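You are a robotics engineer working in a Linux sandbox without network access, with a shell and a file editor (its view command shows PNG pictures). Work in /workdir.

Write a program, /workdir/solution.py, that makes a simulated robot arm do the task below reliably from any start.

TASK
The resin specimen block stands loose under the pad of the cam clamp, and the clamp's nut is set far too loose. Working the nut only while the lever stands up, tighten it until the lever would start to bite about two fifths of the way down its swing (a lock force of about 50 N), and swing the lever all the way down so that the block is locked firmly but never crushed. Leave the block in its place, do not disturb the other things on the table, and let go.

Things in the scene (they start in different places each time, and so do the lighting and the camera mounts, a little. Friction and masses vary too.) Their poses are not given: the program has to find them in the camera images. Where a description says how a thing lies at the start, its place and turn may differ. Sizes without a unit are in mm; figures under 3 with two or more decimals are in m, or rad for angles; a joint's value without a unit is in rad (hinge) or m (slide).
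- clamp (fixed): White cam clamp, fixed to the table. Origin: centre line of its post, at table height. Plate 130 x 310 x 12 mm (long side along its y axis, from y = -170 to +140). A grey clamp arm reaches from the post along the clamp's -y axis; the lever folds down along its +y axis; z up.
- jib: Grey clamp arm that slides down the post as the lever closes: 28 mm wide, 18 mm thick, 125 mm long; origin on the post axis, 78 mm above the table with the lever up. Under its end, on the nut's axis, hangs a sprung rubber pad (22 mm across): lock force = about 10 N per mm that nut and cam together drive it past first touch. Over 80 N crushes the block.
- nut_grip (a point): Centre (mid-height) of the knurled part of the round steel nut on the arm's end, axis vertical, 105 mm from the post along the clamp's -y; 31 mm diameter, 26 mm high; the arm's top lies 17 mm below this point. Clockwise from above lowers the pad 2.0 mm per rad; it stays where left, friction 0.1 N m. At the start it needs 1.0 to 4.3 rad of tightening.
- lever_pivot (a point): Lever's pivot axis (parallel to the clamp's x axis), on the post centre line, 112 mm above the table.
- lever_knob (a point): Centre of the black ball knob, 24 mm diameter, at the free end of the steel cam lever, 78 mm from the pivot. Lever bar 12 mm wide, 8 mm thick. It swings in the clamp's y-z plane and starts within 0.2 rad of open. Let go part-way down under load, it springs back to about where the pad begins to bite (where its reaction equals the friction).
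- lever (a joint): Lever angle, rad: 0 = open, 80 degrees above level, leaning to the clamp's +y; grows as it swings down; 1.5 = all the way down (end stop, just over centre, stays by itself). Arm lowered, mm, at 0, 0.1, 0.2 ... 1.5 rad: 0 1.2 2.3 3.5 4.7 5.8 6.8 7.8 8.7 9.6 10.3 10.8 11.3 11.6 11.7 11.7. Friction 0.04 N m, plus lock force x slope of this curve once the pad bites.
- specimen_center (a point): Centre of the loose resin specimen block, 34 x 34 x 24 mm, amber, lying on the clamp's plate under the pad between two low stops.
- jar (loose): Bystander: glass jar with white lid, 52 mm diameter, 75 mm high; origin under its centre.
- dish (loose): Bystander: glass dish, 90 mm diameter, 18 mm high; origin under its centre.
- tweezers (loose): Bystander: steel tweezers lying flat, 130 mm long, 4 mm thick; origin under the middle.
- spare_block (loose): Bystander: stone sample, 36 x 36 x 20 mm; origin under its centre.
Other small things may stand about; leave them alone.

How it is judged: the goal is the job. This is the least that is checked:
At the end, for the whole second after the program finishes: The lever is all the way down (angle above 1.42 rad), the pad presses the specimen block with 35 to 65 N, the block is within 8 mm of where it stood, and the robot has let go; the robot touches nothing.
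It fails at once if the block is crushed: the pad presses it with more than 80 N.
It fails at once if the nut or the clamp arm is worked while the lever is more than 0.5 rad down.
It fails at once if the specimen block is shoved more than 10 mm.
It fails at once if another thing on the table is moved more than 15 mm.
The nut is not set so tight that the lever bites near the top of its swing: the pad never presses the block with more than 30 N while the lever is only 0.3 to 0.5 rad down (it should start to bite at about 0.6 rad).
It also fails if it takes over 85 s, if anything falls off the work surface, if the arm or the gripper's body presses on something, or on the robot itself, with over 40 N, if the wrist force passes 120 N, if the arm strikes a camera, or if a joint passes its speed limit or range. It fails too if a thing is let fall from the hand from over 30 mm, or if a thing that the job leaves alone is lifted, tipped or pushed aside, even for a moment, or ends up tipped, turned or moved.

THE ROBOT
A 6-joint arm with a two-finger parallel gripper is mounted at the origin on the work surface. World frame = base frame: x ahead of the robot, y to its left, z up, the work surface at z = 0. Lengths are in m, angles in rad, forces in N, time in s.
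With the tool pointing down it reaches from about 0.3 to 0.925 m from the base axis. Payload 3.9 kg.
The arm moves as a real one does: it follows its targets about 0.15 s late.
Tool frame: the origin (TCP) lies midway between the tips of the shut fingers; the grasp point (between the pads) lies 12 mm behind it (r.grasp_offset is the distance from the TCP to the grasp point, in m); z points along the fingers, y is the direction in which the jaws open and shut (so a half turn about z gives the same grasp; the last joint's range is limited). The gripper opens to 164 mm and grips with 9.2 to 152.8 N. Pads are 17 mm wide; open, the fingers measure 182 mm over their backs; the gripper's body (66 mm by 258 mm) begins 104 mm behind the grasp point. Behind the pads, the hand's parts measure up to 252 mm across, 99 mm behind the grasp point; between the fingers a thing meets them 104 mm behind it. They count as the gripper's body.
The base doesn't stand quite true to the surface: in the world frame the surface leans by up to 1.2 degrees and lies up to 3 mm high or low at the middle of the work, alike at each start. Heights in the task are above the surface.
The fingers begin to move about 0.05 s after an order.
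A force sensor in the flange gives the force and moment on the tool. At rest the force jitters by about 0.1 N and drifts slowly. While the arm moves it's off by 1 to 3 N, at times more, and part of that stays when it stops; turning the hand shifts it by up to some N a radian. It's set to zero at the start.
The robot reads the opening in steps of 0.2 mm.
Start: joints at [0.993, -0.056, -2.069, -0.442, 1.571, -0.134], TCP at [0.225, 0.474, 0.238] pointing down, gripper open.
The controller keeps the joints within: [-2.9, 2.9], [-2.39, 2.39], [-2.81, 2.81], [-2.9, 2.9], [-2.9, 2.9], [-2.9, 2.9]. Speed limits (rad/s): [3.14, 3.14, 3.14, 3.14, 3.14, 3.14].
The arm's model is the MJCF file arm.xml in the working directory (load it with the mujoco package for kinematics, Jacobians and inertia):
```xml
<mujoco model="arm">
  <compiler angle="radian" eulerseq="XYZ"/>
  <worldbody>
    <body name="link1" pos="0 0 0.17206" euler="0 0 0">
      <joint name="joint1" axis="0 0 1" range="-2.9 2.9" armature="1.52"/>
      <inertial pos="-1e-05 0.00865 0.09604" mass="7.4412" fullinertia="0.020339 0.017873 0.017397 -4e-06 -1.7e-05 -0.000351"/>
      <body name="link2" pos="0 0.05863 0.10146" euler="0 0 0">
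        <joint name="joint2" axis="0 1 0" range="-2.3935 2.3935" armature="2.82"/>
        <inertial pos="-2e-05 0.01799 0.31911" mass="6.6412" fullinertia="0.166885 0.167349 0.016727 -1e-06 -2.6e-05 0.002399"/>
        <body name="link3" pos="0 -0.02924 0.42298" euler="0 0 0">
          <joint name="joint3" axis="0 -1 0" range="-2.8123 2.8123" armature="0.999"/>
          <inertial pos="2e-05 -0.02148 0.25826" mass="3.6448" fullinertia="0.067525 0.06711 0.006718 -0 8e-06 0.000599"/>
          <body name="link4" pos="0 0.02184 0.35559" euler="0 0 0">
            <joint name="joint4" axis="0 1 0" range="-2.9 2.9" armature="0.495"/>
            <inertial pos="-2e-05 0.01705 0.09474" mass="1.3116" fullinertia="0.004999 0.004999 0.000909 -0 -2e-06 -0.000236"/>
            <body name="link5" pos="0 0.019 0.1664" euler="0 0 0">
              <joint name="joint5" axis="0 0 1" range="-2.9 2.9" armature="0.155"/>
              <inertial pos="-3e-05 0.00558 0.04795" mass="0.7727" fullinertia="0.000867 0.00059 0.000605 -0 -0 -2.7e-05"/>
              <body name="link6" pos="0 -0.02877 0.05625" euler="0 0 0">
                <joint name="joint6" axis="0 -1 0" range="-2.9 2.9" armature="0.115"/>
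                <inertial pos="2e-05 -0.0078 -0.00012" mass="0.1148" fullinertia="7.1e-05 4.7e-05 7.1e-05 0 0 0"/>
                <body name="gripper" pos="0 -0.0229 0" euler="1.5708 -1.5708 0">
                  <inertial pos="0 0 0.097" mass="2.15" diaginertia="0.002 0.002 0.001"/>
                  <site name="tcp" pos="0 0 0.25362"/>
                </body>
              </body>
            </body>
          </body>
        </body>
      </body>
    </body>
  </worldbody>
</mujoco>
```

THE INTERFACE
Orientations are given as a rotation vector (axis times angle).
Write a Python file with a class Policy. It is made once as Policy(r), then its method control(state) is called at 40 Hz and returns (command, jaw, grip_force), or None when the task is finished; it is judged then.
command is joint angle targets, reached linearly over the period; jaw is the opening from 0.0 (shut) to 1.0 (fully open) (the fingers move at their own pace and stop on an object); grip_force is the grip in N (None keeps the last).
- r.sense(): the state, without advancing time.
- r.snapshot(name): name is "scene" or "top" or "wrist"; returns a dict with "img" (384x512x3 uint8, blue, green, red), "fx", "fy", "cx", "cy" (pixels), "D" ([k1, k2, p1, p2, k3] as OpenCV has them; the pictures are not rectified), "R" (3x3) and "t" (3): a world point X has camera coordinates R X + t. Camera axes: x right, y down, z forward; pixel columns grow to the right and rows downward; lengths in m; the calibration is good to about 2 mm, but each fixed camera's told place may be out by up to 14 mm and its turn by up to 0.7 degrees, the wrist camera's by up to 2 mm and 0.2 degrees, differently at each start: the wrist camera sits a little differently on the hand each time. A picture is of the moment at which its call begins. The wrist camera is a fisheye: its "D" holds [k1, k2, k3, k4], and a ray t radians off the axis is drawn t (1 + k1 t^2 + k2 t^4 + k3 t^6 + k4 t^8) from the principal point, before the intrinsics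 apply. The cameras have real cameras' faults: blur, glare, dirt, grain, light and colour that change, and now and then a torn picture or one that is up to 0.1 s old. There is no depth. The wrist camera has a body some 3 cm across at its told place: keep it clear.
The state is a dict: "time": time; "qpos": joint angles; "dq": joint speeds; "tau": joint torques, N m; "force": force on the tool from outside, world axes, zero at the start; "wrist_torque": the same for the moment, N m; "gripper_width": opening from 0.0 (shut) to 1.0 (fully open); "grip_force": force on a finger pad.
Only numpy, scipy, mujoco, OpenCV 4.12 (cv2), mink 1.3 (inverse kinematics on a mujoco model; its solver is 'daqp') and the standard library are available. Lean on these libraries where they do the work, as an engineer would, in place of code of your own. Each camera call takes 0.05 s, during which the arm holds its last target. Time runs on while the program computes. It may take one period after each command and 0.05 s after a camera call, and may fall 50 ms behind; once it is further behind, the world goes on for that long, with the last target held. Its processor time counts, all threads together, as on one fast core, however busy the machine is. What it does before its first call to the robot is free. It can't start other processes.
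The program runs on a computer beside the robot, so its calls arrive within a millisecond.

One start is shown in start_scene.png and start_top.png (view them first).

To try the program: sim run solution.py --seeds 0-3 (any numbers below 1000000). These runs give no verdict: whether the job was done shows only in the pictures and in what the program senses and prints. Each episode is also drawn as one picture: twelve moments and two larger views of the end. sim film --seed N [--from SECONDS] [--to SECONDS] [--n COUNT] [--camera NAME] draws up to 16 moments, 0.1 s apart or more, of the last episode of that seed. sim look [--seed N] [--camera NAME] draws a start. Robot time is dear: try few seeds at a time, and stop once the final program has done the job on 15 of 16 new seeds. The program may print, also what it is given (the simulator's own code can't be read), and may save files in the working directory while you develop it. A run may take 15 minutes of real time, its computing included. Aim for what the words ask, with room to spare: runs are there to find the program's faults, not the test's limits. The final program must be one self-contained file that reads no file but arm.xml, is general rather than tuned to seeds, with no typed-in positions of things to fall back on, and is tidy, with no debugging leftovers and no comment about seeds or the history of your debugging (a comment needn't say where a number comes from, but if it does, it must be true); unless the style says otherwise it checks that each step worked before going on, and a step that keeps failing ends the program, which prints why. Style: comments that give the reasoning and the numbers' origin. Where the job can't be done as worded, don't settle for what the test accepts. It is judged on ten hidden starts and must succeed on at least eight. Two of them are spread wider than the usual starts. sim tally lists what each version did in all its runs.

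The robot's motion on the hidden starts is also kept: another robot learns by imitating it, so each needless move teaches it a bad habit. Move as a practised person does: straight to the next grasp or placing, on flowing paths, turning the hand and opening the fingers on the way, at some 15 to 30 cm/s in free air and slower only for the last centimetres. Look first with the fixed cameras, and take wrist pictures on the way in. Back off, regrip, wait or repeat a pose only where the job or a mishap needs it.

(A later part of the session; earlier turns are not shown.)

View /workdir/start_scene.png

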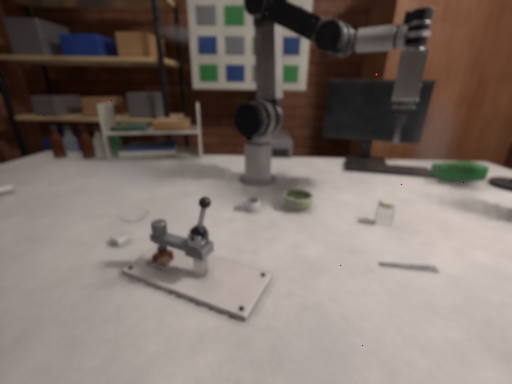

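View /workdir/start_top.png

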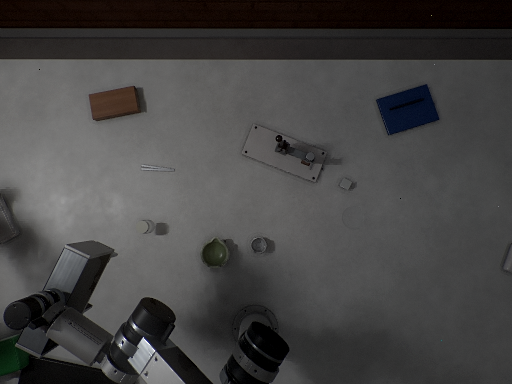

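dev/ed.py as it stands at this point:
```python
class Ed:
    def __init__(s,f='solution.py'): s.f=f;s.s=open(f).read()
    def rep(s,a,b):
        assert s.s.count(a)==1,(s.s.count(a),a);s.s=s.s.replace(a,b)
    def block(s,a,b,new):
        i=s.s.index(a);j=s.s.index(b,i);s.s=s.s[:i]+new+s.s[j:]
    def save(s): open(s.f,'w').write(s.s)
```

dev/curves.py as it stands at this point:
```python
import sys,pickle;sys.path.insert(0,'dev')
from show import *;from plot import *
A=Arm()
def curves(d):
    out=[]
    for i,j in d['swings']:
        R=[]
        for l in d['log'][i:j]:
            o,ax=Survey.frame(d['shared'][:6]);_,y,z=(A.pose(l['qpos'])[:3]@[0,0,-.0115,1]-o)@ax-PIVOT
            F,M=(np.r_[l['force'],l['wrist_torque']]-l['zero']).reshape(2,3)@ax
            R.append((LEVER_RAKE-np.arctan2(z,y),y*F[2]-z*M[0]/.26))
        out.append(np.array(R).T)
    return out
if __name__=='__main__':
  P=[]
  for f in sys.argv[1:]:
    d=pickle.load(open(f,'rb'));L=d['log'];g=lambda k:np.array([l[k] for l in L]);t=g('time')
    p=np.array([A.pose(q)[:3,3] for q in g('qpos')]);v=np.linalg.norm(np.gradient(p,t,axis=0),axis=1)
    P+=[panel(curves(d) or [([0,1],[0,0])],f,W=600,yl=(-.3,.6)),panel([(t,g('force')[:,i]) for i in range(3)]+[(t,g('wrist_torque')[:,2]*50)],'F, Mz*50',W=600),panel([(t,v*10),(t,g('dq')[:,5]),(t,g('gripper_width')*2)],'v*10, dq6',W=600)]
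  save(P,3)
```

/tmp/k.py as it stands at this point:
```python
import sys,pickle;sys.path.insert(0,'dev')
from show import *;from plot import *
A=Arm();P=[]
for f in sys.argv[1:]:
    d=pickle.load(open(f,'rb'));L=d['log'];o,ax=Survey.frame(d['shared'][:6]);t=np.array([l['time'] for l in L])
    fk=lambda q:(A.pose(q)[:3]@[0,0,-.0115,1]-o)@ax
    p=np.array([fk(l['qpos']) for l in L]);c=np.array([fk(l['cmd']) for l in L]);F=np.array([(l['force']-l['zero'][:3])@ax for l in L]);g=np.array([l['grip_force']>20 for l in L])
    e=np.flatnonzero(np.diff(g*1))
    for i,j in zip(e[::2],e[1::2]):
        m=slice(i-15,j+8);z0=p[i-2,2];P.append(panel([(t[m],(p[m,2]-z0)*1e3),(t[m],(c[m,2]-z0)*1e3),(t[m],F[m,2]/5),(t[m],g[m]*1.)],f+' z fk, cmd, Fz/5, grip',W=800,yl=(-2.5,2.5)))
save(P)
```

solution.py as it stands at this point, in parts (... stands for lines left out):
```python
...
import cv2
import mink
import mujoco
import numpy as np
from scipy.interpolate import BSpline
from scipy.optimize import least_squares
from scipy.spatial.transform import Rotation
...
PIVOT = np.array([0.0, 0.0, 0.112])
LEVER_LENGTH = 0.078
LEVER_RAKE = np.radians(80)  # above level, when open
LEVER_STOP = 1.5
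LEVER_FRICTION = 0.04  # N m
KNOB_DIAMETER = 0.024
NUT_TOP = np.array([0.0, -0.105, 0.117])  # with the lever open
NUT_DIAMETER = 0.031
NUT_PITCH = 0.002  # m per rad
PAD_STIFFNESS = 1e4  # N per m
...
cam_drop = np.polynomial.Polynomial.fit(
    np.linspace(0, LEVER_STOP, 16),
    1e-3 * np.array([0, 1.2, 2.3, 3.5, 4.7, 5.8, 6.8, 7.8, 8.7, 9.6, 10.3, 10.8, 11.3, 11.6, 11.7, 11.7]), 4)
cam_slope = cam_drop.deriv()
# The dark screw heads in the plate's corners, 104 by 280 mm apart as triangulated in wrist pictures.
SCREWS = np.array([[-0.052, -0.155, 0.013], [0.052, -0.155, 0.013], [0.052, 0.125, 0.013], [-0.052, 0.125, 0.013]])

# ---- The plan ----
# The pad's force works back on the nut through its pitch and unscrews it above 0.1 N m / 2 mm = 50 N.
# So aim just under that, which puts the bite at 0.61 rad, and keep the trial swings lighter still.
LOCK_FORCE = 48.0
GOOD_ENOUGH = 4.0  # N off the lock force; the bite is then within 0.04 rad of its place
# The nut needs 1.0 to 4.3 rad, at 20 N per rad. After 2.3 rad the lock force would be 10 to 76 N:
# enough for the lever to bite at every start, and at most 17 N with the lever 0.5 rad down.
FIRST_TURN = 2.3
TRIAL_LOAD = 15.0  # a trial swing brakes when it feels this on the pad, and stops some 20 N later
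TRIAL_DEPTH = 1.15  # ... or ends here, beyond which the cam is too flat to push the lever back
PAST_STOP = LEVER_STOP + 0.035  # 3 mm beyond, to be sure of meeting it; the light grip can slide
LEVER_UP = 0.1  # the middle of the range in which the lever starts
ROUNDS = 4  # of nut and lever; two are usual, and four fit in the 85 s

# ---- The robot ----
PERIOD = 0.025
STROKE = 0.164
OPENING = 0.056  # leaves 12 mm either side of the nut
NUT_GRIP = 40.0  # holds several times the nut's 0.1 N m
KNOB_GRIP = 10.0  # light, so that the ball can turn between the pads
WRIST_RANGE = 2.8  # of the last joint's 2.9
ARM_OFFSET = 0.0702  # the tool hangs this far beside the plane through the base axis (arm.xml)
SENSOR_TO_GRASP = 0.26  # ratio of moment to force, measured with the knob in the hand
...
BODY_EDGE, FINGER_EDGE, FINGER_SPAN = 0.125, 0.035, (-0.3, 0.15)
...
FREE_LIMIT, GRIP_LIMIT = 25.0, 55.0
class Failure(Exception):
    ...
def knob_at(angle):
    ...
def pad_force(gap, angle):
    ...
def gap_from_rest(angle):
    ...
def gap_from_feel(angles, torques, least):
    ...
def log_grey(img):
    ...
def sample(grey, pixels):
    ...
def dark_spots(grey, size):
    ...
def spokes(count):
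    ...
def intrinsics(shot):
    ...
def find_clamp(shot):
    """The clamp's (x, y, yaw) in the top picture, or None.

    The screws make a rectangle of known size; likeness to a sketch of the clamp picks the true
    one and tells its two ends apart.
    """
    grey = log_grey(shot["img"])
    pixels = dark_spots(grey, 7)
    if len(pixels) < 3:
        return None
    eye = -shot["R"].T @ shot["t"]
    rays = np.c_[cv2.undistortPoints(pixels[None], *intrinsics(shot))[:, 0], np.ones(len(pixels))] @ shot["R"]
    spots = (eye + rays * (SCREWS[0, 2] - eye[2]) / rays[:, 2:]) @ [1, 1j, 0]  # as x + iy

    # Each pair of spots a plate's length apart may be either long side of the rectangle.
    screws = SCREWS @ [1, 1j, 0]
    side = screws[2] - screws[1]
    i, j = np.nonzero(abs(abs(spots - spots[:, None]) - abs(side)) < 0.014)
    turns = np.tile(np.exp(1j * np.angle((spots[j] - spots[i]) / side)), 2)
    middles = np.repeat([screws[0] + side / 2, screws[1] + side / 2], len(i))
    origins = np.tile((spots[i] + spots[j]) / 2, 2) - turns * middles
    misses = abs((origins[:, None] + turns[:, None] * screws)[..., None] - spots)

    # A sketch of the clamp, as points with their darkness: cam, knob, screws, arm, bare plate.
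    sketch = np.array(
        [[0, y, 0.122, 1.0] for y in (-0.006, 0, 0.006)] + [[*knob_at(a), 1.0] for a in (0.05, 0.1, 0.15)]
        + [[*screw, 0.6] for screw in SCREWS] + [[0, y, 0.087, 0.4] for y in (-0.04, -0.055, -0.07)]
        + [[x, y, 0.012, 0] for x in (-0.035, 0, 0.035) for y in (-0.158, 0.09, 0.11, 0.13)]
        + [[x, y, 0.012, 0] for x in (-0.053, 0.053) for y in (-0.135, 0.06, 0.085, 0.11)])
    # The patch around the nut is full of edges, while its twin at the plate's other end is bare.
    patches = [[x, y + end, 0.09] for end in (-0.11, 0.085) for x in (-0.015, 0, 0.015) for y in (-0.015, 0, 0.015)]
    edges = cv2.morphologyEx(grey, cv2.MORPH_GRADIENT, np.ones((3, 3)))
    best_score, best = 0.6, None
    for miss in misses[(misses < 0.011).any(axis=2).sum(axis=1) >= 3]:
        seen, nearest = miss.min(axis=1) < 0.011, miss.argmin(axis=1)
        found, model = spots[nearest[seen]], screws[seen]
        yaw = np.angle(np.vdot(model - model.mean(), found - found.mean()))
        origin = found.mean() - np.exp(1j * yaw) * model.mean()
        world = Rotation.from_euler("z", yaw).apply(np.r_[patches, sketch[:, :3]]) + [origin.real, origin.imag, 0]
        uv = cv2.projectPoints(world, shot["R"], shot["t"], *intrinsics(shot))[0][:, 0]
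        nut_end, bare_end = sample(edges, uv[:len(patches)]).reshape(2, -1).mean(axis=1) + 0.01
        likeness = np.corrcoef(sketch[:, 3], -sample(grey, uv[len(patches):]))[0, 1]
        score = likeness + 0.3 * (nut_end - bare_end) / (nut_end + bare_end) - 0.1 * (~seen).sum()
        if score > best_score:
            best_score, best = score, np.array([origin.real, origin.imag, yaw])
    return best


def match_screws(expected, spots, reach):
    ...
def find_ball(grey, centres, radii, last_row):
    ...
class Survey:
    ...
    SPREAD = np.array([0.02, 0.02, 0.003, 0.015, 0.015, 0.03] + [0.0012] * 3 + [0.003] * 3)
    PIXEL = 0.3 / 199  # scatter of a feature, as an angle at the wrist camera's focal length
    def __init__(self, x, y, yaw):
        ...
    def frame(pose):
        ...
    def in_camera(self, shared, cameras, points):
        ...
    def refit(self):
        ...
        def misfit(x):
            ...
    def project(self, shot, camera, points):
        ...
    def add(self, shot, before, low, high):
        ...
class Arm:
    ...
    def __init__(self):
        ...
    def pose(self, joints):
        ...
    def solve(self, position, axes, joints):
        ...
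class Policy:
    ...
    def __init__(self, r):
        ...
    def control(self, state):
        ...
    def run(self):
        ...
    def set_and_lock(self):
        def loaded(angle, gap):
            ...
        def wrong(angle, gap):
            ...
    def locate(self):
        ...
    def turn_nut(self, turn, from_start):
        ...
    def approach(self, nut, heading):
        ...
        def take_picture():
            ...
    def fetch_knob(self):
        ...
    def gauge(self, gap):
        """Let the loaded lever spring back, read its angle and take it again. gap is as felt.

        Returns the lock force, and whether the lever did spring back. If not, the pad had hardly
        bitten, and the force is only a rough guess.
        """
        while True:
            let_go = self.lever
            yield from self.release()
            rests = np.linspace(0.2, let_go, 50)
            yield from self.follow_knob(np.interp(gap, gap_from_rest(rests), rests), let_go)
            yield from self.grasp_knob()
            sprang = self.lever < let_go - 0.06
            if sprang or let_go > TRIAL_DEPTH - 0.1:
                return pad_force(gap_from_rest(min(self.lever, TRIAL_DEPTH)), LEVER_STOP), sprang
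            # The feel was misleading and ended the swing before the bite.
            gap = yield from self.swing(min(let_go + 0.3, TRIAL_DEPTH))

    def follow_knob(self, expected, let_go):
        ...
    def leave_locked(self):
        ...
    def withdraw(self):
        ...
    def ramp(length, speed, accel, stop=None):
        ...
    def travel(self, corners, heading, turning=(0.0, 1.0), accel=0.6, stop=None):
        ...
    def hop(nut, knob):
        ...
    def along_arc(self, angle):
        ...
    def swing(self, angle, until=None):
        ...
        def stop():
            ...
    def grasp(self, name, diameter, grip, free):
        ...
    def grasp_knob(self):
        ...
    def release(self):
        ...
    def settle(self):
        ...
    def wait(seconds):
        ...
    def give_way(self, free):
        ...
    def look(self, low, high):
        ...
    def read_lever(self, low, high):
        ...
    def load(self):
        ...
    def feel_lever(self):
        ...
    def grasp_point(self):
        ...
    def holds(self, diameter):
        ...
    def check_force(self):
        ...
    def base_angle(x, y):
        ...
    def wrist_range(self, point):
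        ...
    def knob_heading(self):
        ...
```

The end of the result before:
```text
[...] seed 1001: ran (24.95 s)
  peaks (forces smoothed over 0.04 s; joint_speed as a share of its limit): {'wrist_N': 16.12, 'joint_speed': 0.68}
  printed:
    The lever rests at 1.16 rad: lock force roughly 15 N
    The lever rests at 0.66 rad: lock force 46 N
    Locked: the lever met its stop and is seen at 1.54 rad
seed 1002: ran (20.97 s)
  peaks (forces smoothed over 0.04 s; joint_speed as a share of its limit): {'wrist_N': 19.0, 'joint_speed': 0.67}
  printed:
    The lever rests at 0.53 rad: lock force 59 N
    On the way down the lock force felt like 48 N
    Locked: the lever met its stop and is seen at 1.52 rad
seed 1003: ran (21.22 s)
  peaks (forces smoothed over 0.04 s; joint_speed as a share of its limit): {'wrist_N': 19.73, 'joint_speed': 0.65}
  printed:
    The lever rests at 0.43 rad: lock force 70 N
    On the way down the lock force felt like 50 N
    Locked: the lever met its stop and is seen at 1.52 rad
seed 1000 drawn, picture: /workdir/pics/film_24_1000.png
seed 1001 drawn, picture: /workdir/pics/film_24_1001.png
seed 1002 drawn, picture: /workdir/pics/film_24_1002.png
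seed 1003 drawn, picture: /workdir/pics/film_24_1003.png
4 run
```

```bash
cd /workdir; sim run solution.py --seeds 1004-1009 | grep -v drawn
```

View /workdir/pics/film_24_1003.png

```text
seed 1004: ran (31.27 s)
  peaks (forces smoothed over 0.04 s; joint_speed as a share of its limit): {'wrist_N': 14.32, 'joint_speed': 0.67}
  printed:
    The lever rests at 1.15 rad: lock force roughly 15 N
    The lever rests at 0.58 rad: lock force 55 N
    On the way down the lock force felt like 49 N
    Locked: the lever met its stop and is seen at 1.55 rad
seed 1005: ran (14.9 s)
  peaks (forces smoothed over 0.04 s; joint_speed as a share of its limit): {'wrist_N': 24.07, 'joint_speed': 0.65}
  printed:
    The lever rests at 0.62 rad: lock force 51 N
    Locked: the lever met its stop and is seen at 1.55 rad
seed 1006: ran (15.4 s)
  peaks (forces smoothed over 0.04 s; joint_speed as a share of its limit): {'wrist_N': 19.83, 'joint_speed': 0.64}
  printed:
    The lever rests at 0.65 rad: lock force 48 N
    Locked: the lever met its stop and is seen at 1.53 rad
seed 1007: ran (21.92 s)
  peaks (forces smoothed over 0.04 s; joint_speed as a share of its limit): {'wrist_N': 22.93, 'joint_speed': 0.66}
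  printed:
    The lever rests at 0.93 rad: lock force 24 N
    On the way down the lock force felt like 51 N
    Locked: the lever met its stop and is seen at 1.53 rad
seed 1008: ran (29.7 s)
  peaks (forces smoothed over 0.04 s; joint_speed as a share of its limit): {'wrist_N': 20.26, 'joint_speed': 0.78}
  printed:
    The lever rests at 1.11 rad: lock force roughly 16 N
    The lever rests at 0.59 rad: lock force 53 N
    On the way down the lock force felt like 48 N
    Locked: the lever met its stop and is seen at 1.55 rad
seed 1009: ran (30.5 s)
  peaks (forces smoothed over 0.04 s; joint_speed as a share of its limit): {'wrist_N': 21.61, 'joint_speed': 0.78}
  printed:
    The lever rests at 1.14 rad: lock force roughly 15 N
    The lever rests at 0.76 rad: lock force 37 N
    On the way down the lock force felt like 46 N
    Locked: the lever met its stop and is seen at 1.52 rad
6 run
```

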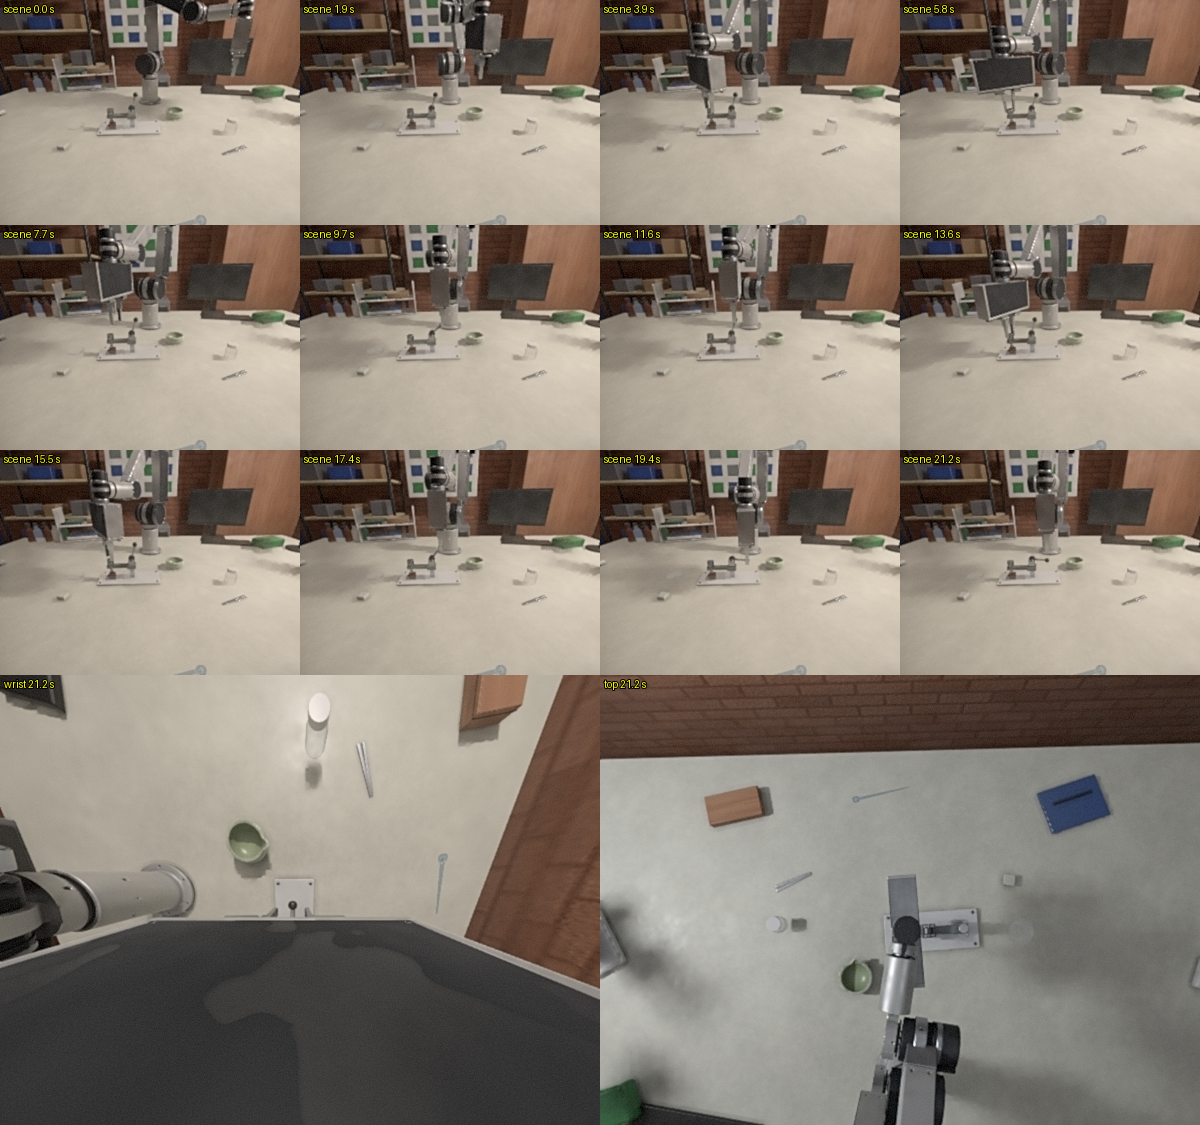

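```bash
cd /workdir; python - <<'E'
import sys;sys.path.insert(0,'dev')
from ed import Ed
e=Ed();rep,block=e.rep,e.block
rep("GOOD_ENOUGH = 4.0  # N off the lock force; the bite is then within 0.04 rad of its place","GOOD_ENOUGH = 5.0  # N off the lock force; the bite is then within about 0.05 rad of its place")
rep("PAST_STOP =","WEAK_BITE = (10.0, 22.0)  # lock forces, after the first turn, too weak to spring the lever back\nPAST_STOP =")
rep('''            sprang = self.lever < let_go - 0.06
            if sprang or let_go > TRIAL_DEPTH - 0.1:
                return pad_force(gap_from_rest(min(self.lever, TRIAL_DEPTH)), LEVER_STOP), sprang
''','''            if self.lever < let_go - 0.06:
                return pad_force(gap_from_rest(self.lever), LEVER_STOP), True
            if let_go > TRIAL_DEPTH - 0.1:
                # So weak a bite is felt only vaguely: go halfway from the feel to the range's middle.
                return (min(pad_force(gap, LEVER_STOP), WEAK_BITE[1]) + np.mean(WEAK_BITE)) / 2, False
''')
rep("    best_score, best = 0.6, None\n","    best_score, best = 0.8, None  # the clamp scores about 1 or more, look-alikes up to 0.7\n")
e.save()
E
sim run solution.py --seeds 2000-2003 | grep -v drawn; sim run solution.py --seeds 2004-2007 | grep -v drawn
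```

```text
seed 2000: ran (20.95 s)
  peaks (forces smoothed over 0.04 s; joint_speed as a share of its limit): {'wrist_N': 17.76, 'joint_speed': 0.64}
  printed:
    The lever rests at 0.75 rad: lock force 38 N
    On the way down the lock force felt like 50 N
    Locked: the lever met its stop and is seen at 1.52 rad
seed 2001: ran (30.47 s)
  peaks (forces smoothed over 0.04 s; joint_speed as a share of its limit): {'wrist_N': 23.08, 'joint_speed': 0.76}
  printed:
    The lever rests at 1.12 rad: lock force roughly 8 N
    The lever rests at 0.55 rad: lock force 58 N
    On the way down the lock force felt like 47 N
    Locked: the lever met its stop and is seen at 1.56 rad
seed 2002: ran (20.27 s)
  peaks (forces smoothed over 0.04 s; joint_speed as a share of its limit): {'wrist_N': 12.92, 'joint_speed': 0.64}
  printed:
    The lever rests at 0.49 rad: lock force 64 N
    On the way down the lock force felt like 46 N
    Locked: the lever met its stop and is seen at 1.50 rad
seed 2003: ran (24.42 s)
  peaks (forces smoothed over 0.04 s; joint_speed as a share of its limit): {'wrist_N': 18.03, 'joint_speed': 0.76}
  printed:
    The lever rests at 1.13 rad: lock force roughly 19 N
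    The lever rests at 0.62 rad: lock force 51 N
    Locked: the lever met its stop and is seen at 1.53 rad
4 run
seed 2004: ran (30.95 s)
  peaks (forces smoothed over 0.04 s; joint_speed as a share of its limit): {'wrist_N': 22.87, 'joint_speed': 0.69}
  printed:
    The lever rests at 1.12 rad: lock force roughly 8 N
    The lever rests at 0.57 rad: lock force 56 N
    On the way down the lock force felt like 45 N
    Locked: the lever met its stop and is seen at 1.54 rad
seed 2005: ran (30.65 s)
  peaks (forces smoothed over 0.04 s; joint_speed as a share of its limit): {'wrist_N': 22.61, 'joint_speed': 0.68}
  printed:
    The lever rests at 1.15 rad: lock force roughly 8 N
    The lever rests at 0.71 rad: lock force 42 N
    On the way down the lock force felt like 50 N
    Locked: the lever met its stop and is seen at 1.55 rad
seed 2006: ran (20.52 s)
  peaks (forces smoothed over 0.04 s; joint_speed as a share of its limit): {'wrist_N': 12.88, 'joint_speed': 0.63}
  printed:
    The lever rests at 0.46 rad: lock force 67 N
    On the way down the lock force felt like 47 N
    Locked: the lever met its stop and is seen at 1.52 rad
seed 2007: ran (15.07 s)
  peaks (forces smoothed over 0.04 s; joint_speed as a share of its limit): {'wrist_N': 16.76, 'joint_speed': 0.64}
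  printed:
    The lever rests at 0.65 rad: lock force 48 N
    Locked: the lever met its stop and is seen at 1.53 rad
4 run
```

```bash
cd /workdir; cat > /tmp/k.py <<'E'
import sys,pickle,glob;sys.path.insert(0,'dev')
from curves import *
x=np.arange(.25,1.45,.01);D=[];U=[]
for f in "187691428299 190431343443 665527071363 664108410348 664988186755 667337024710 994139546767 997077564307".split():
    d=pickle.load(open('data/r_%s.pkl'%f,'rb'))
    for a,t in curves(d):
        if a[0]<.22 and a[-1]>1.45:
            y=np.interp(x,np.maximum.accumulate(a),t);D.append(y-y[x<.45].mean());print(f,'start',a[0].round(3),'stop at',a[np.argmax((a>1.45)&(t>.15))].round(3))
m=np.mean(D,0)
def model(p): return p[0]+p[1]*np.maximum(cam_drop(x)-cam_drop(p[2]),0)*cam_slope(x)*1e3+p[3]*np.cos(LEVER_RAKE-x)
for free in(0,1):
    r=least_squares(lambda p:np.r_[model(p)-m,p[3]*(0 if free else 100)],[0,10,.6,0]);print(len(D),r.x,'lock',r.x[1]*(11.7-1e3*cam_drop(r.x[2])),r.fun.std()*1e3)
save([panel([(x,m),(x,model(r.x)),(x,model([0,10,.61,0]))],'mean, fit, nominal 48N',W=1000,H=500)],1)
E
python /tmp/k.py
```

View /tmp/a.png

```text
187691428299 start 0.156 stop at 1.51
190431343443 start 0.163 stop at 1.518
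665527071363 start 0.069 stop at 1.504
664108410348 start 0.101 stop at 1.519
664988186755 start 0.104 stop at 0.104
667337024710 start 0.126 stop at 1.515
994139546767 start 0.095 stop at 1.512
997077564307 start 0.093 stop at 1.523
8 [0.01 7.2  0.54 0.  ] lock 39.64300082241397 10.458593101426288
8 [-0.01  6.77  0.53  0.03] lock 37.65403863476137 9.686604859320603
```

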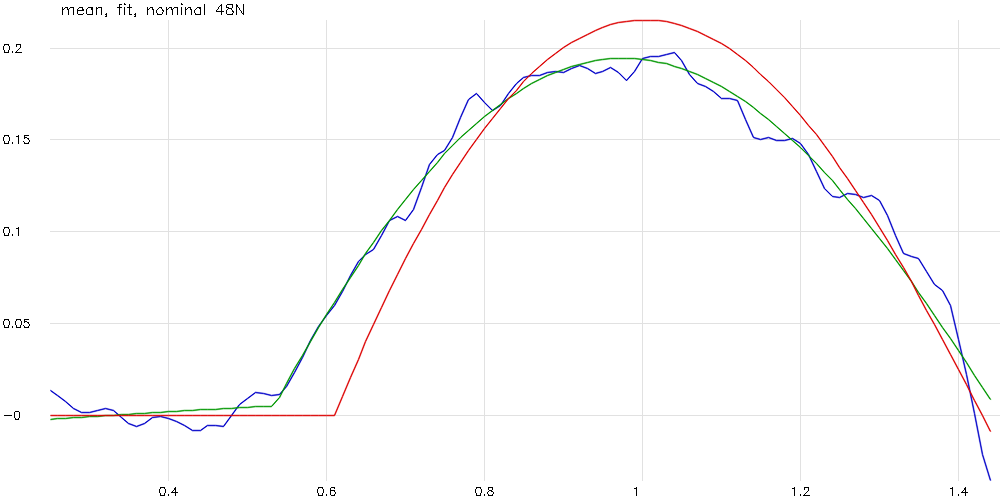

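```bash
cd /workdir; cat > dev/e5_.py <<'E'
_Q=Policy
class Policy(_Q):
    def set_and_lock(s):
        yield from s.turn_nut(2.3,True);yield from s.fetch_knob();g=yield from s.swing(.8)
        f,_=yield from s.gauge(g);print('GAUGE rest %.3f force %.1f gap %.2f'%(s.lever,f,1e3*gap_from_rest(s.lever)))
        yield from s.swing(-.01);s.lever=0.02;yield from s.release();yield from s.turn_nut(1.9,False)
        yield from s.travel([s.point,s.point+[0,0,.002],s.point+[0,0,.0001]],1.3);yield from s.wait(.4)
        yield from s.grasp('nut',.031,70,np.diag([1,1,0]))
        for k in range(20):
            F=[]
            for i in range(24):
                s.give_way(np.diag([1,1,0]));F.append(s.load()[0][2]);yield
            a=Policy.__mro__[2].look(s,-.1,.45);print('PT %.3f %.2f %.2f'%(a,1e3*cam_drop(a),np.mean(F[-8:])))
            if k==0:d=-1
            if a>.245 or np.mean(F[-8:])>27:d=1
            if d==1 and a<.04:break
            s.point=s.point+[0,0,d*(.0007 if k else .0004)]
        yield from s.release()
E
cat solution.py dev/wrap.py dev/e5_.py > dev/e5.py; sim run dev/e5.py --seeds 12 | grep -v look
```

```text
seed 12: ran (27.45 s)
  peaks (forces smoothed over 0.04 s; joint_speed as a share of its limit): {'wrist_N': 17.14, 'joint_speed': 0.79}
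  printed:
      nut 2.30 t=5.9 [ 1.7  0.3 -4.2]
      swing 0.19 -> 0.80 felt lock 63 offset [-0.2  0.   0. ] [-2.   0.   0.1] end 0.78 0.28
    GAUGE rest 0.505 force 62.3 gap 5.45
      swing 0.50 -> -0.01 felt lock 0 offset [-0.1 -1.5  1.2] [-0.9 -1.5  1. ] end 0.01 -0.81
      nut 1.90 t=14.9 [ 0.9  0.2 -2. ]
    PT 0.113 1.32 -2.92
    PT 0.112 1.31 -3.52
    PT 0.118 1.38 3.11
    PT 0.144 1.68 5.65
    PT 0.189 2.22 10.27
    PT 0.223 2.61 13.39
    PT 0.248 2.91 16.16
    PT 0.247 2.90 7.64
    PT 0.229 2.68 5.50
    PT 0.213 2.49 4.23
    PT 0.193 2.26 2.04
    PT 0.160 1.87 -1.32
    PT 0.093 1.09 -6.29
    PT 0.024 0.29 -9.62
    data/r_983365050689.pkl pose [437.2, 160.1, 0.3, 4.4, -10.5, 45.5, 0.9, -0.5, -0.1, 0.7, -4.3, 9.5]
seed 12 drawn, picture: /workdir/pics/film_39_12.png
1 run
```

```bash
cd /workdir; python - <<'E'
import sys;sys.path.insert(0,'dev')
from ed import Ed
e=Ed();rep,block=e.rep,e.block
rep('''# So aim just under that, which puts the bite at 0.61 rad, and keep the trial swings lighter still.
''','''# So aim just under that, and keep the trial swings lighter still. All lock forces here are reckoned
# from the nominal figures above. The pad measures nearer 9 N/mm and touches some 0.5 mm sooner than
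# reckoned, so this setting in fact bites at about 0.56 rad and locks with about 46 N.
''')
rep("WEAK_BITE = (10.0, 22.0)  # lock forces, after the first turn, too weak to spring the lever back","WEAK_BITE = 18.0  # guess for a lever that does not spring back, which takes a lock force of some 22 N")
rep('''                # So weak a bite is felt only vaguely: go halfway from the feel to the range's middle.
                return (min(pad_force(gap, LEVER_STOP), WEAK_BITE[1]) + np.mean(WEAK_BITE)) / 2, False
''','''                return WEAK_BITE, False
''')
rep('''# The nut needs 1.0 to 4.3 rad, at 20 N per rad. After 2.3 rad the lock force would be 10 to 76 N:
# enough for the lever to bite at every start, and at most 17 N with the lever 0.5 rad down.''','''# The nut needs 1.0 to 4.3 rad, at 20 N per rad. After 2.3 rad the lock force would be 10 to 76 N:
# enough to gauge at most starts, yet at most 17 N with the lever 0.5 rad down.''')
e.save()
E
for s in 3000-3003 3004-3007 3008-3011 3012-3015; do sim run solution.py --seeds $s | grep -v -e drawn -e printed: ; done; sim tally | tail -4
```

```text
seed 3000: ran (20.87 s)
  peaks (forces smoothed over 0.04 s; joint_speed as a share of its limit): {'wrist_N': 16.33, 'joint_speed': 0.65}
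    The lever rests at 0.58 rad: lock force 55 N
    On the way down the lock force felt like 48 N
    Locked: the lever met its stop and is seen at 1.55 rad
seed 3001: ran (22.05 s)
  peaks (forces smoothed over 0.04 s; joint_speed as a share of its limit): {'wrist_N': 24.87, 'joint_speed': 0.65}
    The lever rests at 0.93 rad: lock force 25 N
    On the way down the lock force felt like 51 N
    Locked: the lever met its stop and is seen at 1.53 rad
seed 3002: ran (22.22 s)
  peaks (forces smoothed over 0.04 s; joint_speed as a share of its limit): {'wrist_N': 24.52, 'joint_speed': 0.65}
    The lever rests at 0.86 rad: lock force 29 N
    On the way down the lock force felt like 50 N
    Locked: the lever met its stop and is seen at 1.57 rad
seed 3003: ran (21.5 s)
  peaks (forces smoothed over 0.04 s; joint_speed as a share of its limit): {'wrist_N': 13.23, 'joint_speed': 0.61}
    The lever rests at 0.88 rad: lock force 28 N
    On the way down the lock force felt like 50 N
    Locked: the lever met its stop and is seen at 1.53 rad
4 run
seed 3004: ran (23.77 s)
  peaks (forces smoothed over 0.04 s; joint_speed as a share of its limit): {'wrist_N': 18.96, 'joint_speed': 0.73}
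    The lever rests at 1.13 rad: lock force roughly 18 N
    The lever rests at 0.60 rad: lock force 53 N
    Locked: the lever met its stop and is seen at 1.50 rad
seed 3005: ran (20.45 s)
  peaks (forces smoothed over 0.04 s; joint_speed as a share of its limit): {'wrist_N': 23.37, 'joint_speed': 0.7}
    The lever rests at 0.50 rad: lock force 63 N
    On the way down the lock force felt like 47 N
    Locked: the lever met its stop and is seen at 1.58 rad
seed 3006: ran (30.27 s)
  peaks (forces smoothed over 0.04 s; joint_speed as a share of its limit): {'wrist_N': 23.28, 'joint_speed': 0.75}
    The lever rests at 1.14 rad: lock force roughly 18 N
    The lever rests at 0.79 rad: lock force 35 N
    On the way down the lock force felt like 47 N
    Locked: the lever met its stop and is seen at 1.55 rad
seed 3007: ran (20.62 s)
  peaks (forces smoothed over 0.04 s; joint_speed as a share of its limit): {'wrist_N': 18.64, 'joint_speed': 0.66}
    The lever rests at 0.44 rad: lock force 70 N
    On the way down the lock force felt like 49 N
    Locked: the lever met its stop and is seen at 1.52 rad
4 run
seed 3008: ran (20.27 s)
  peaks (forces smoothed over 0.04 s; joint_speed as a share of its limit): {'wrist_N': 19.67, 'joint_speed': 0.63}
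    The lever rests at 0.53 rad: lock force 59 N
    On the way down the lock force felt like 49 N
    Locked: the lever met its stop and is seen at 1.54 rad
seed 3009: ran (29.87 s)
  peaks (forces smoothed over 0.04 s; joint_speed as a share of its limit): {'wrist_N': 19.86, 'joint_speed': 0.74}
    The lever rests at 1.11 rad: lock force roughly 18 N
    The lever rests at 0.75 rad: lock force 39 N
    On the way down the lock force felt like 49 N
    Locked: the lever met its stop and is seen at 1.56 rad
seed 3010: ran (20.57 s)
  peaks (forces smoothed over 0.04 s; joint_speed as a share of its limit): {'wrist_N': 13.86, 'joint_speed': 0.63}
    The lever rests at 0.47 rad: lock force 66 N
    On the way down the lock force felt like 45 N
    Locked: the lever met its stop and is seen at 1.54 rad
seed 3011: ran (21.12 s)
  peaks (forces smoothed over 0.04 s; joint_speed as a share of its limit): {'wrist_N': 20.21, 'joint_speed': 0.66}
    The lever rests at 0.44 rad: lock force 69 N
    On the way down the lock force felt like 49 N
    Locked: the lever met its stop and is seen at 1.52 rad
4 run
seed 3012: ran (21.15 s)
  peaks (forces smoothed over 0.04 s; joint_speed as a share of its limit): {'wrist_N': 19.62, 'joint_speed': 0.62}
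    The lever rests at 0.57 rad: lock force 55 N
    On the way down the lock force felt like 50 N
    Locked: the lever met its stop and is seen at 1.54 rad
seed 3013: ran (22.05 s)
  peaks (forces smoothed over 0.04 s; joint_speed as a share of its limit): {'wrist_N': 20.53, 'joint_speed': 0.63}
    The lever rests at 0.91 rad: lock force 26 N
    On the way down the lock force felt like 51 N
    Locked: the lever met its stop and is seen at 1.53 rad
seed 3014: ran (15.62 s)
  peaks (forces smoothed over 0.04 s; joint_speed as a share of its limit): {'wrist_N': 12.29, 'joint_speed': 0.67}
    The lever rests at 0.63 rad: lock force 50 N
    Locked: the lever met its stop and is seen at 1.52 rad
seed 3015: ran (30.3 s)
  peaks (forces smoothed over 0.04 s; joint_speed as a share of its limit): {'wrist_N': 19.56, 'joint_speed': 0.76}
    The lever rests at 1.13 rad: lock force roughly 18 N
    The lever rests at 0.79 rad: lock force 35 N
    On the way down the lock force felt like 49 N
    Locked: the lever met its stop and is seen at 1.51 rad
4 run
version 11, solution.py: 10 runs, on seeds 1000-1009; peak wrist force 24 N, highest fall 0 mm, largest shift of a thing to be left alone 0 mm
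version 12, solution.py: 8 runs, on seeds 2000-2007; peak wrist force 23 N, highest fall 0 mm, largest shift of a thing to be left alone 0 mm
version 13, dev/e5.py: 1 runs, on seeds 12; peak wrist force 17 N, highest fall 0 mm, largest shift of a thing to be left alone 0 mm
version 14, solution.py as it stands: 16 runs, on seeds 3000-3015; peak wrist force 25 N, highest fall 0 mm, largest shift of a thing to be left alone 0 mm
```

```bash
cd /workdir; python - <<'E'
import cv2,glob,numpy as np
T=[cv2.resize(cv2.imread(glob.glob('pics/film_*_%d.png'%s)[0])[490:650,970:1150],None,fx=2.4,fy=2.4,interpolation=cv2.INTER_CUBIC) for s in range(3000,3016)]
cv2.imwrite('/tmp/a.png',np.vstack([np.hstack(T[i:i+4]) for i in range(0,16,4)]))
E
rm -rf __pycache__ data; sim tally | head -11; grep -n -i -E "seed|debug|pickle" solution.py
```

View /tmp/a.png

```text
versions 1-2: 3 runs
version 3, dev/e1.py: 1 runs, on seeds 12; peak wrist force 1 N, highest fall 0 mm, largest shift of a thing to be left alone 0 mm
version 4, dev/e2.py: 1 runs, on seeds 12; peak wrist force 24 N, highest fall 0 mm, largest shift of a thing to be left alone 0 mm
version 5, dev/t.py: 1 runs, on seeds 12; peak wrist force 14 N, highest fall 0 mm, largest shift of a thing to be left alone 0 mm
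version 6, dev/e3.py: 1 runs, on seeds 12; peak wrist force 13 N, highest fall 0 mm, largest shift of a thing to be left alone 0 mm
version 7, dev/e4.py: 1 runs, on seeds 12; peak wrist force 13 N, highest fall 0 mm, largest shift of a thing to be left alone 0 mm
version 8, dev/t.py: 4 runs, on seeds 11,39,46,61; peak wrist force 24 N, highest fall 0 mm, largest shift of a thing to be left alone 0 mm
version 9, dev/t.py: 4 runs, on seeds 11,28,53,61; peak wrist force 21 N, highest fall 0 mm, largest shift of a thing to be left alone 0 mm
version 10, dev/v.py: 4 runs, on seeds 53,60,132,205; peak wrist force 23 N, highest fall 0 mm, largest shift of a thing to be left alone 0 mm
version 11, solution.py: 10 runs, on seeds 1000-1009; peak wrist force 24 N, highest fall 0 mm, largest shift of a thing to be left alone 0 mm
version 12, solution.py: 8 runs, on seeds 2000-2007; peak wrist force 23 N, highest fall 0 mm, largest shift of a thing to be left alone 0 mm
```

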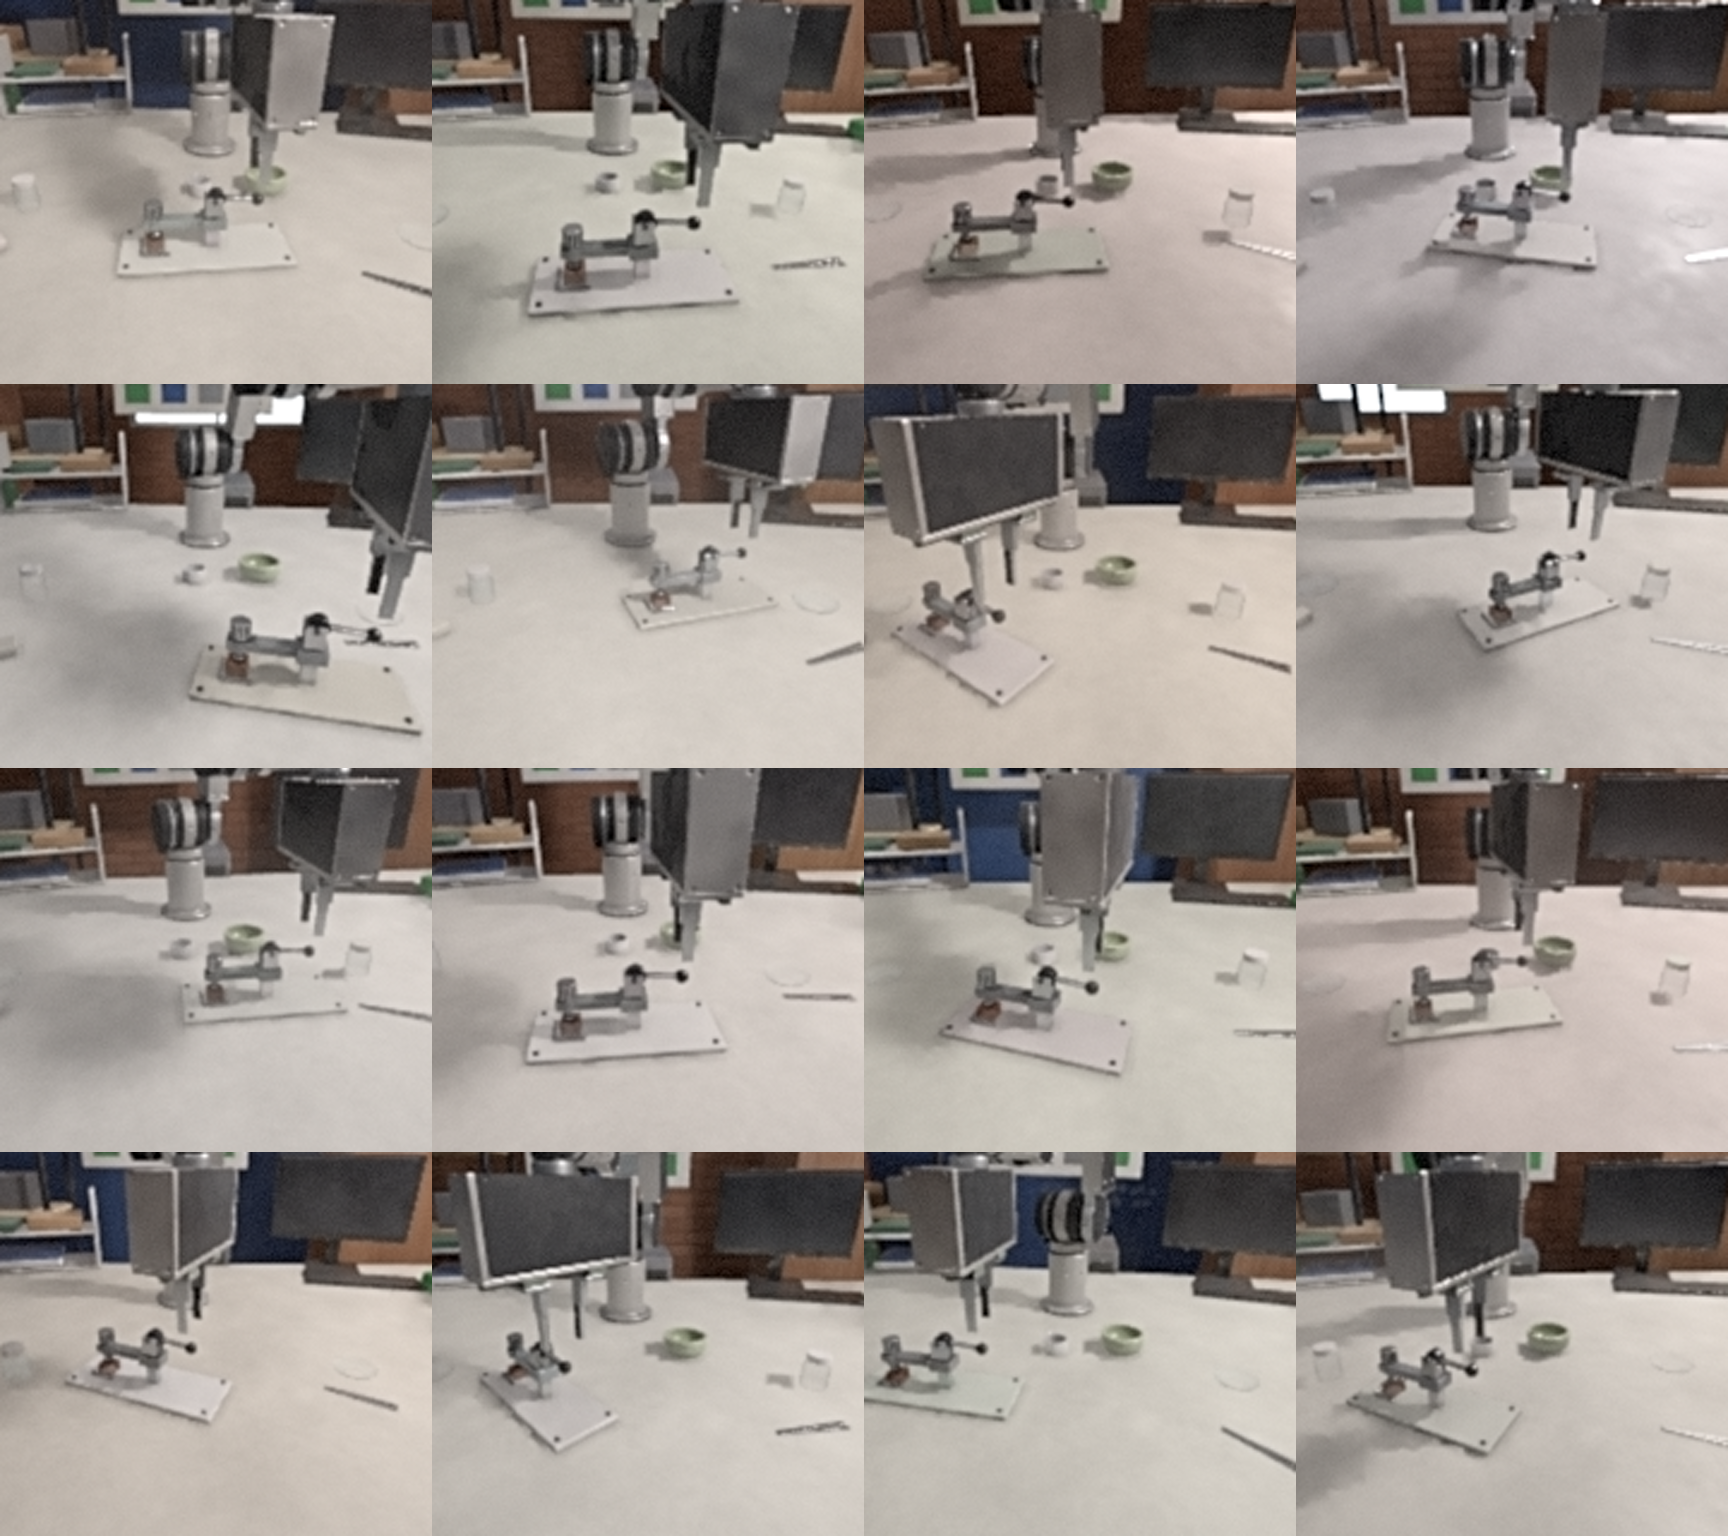

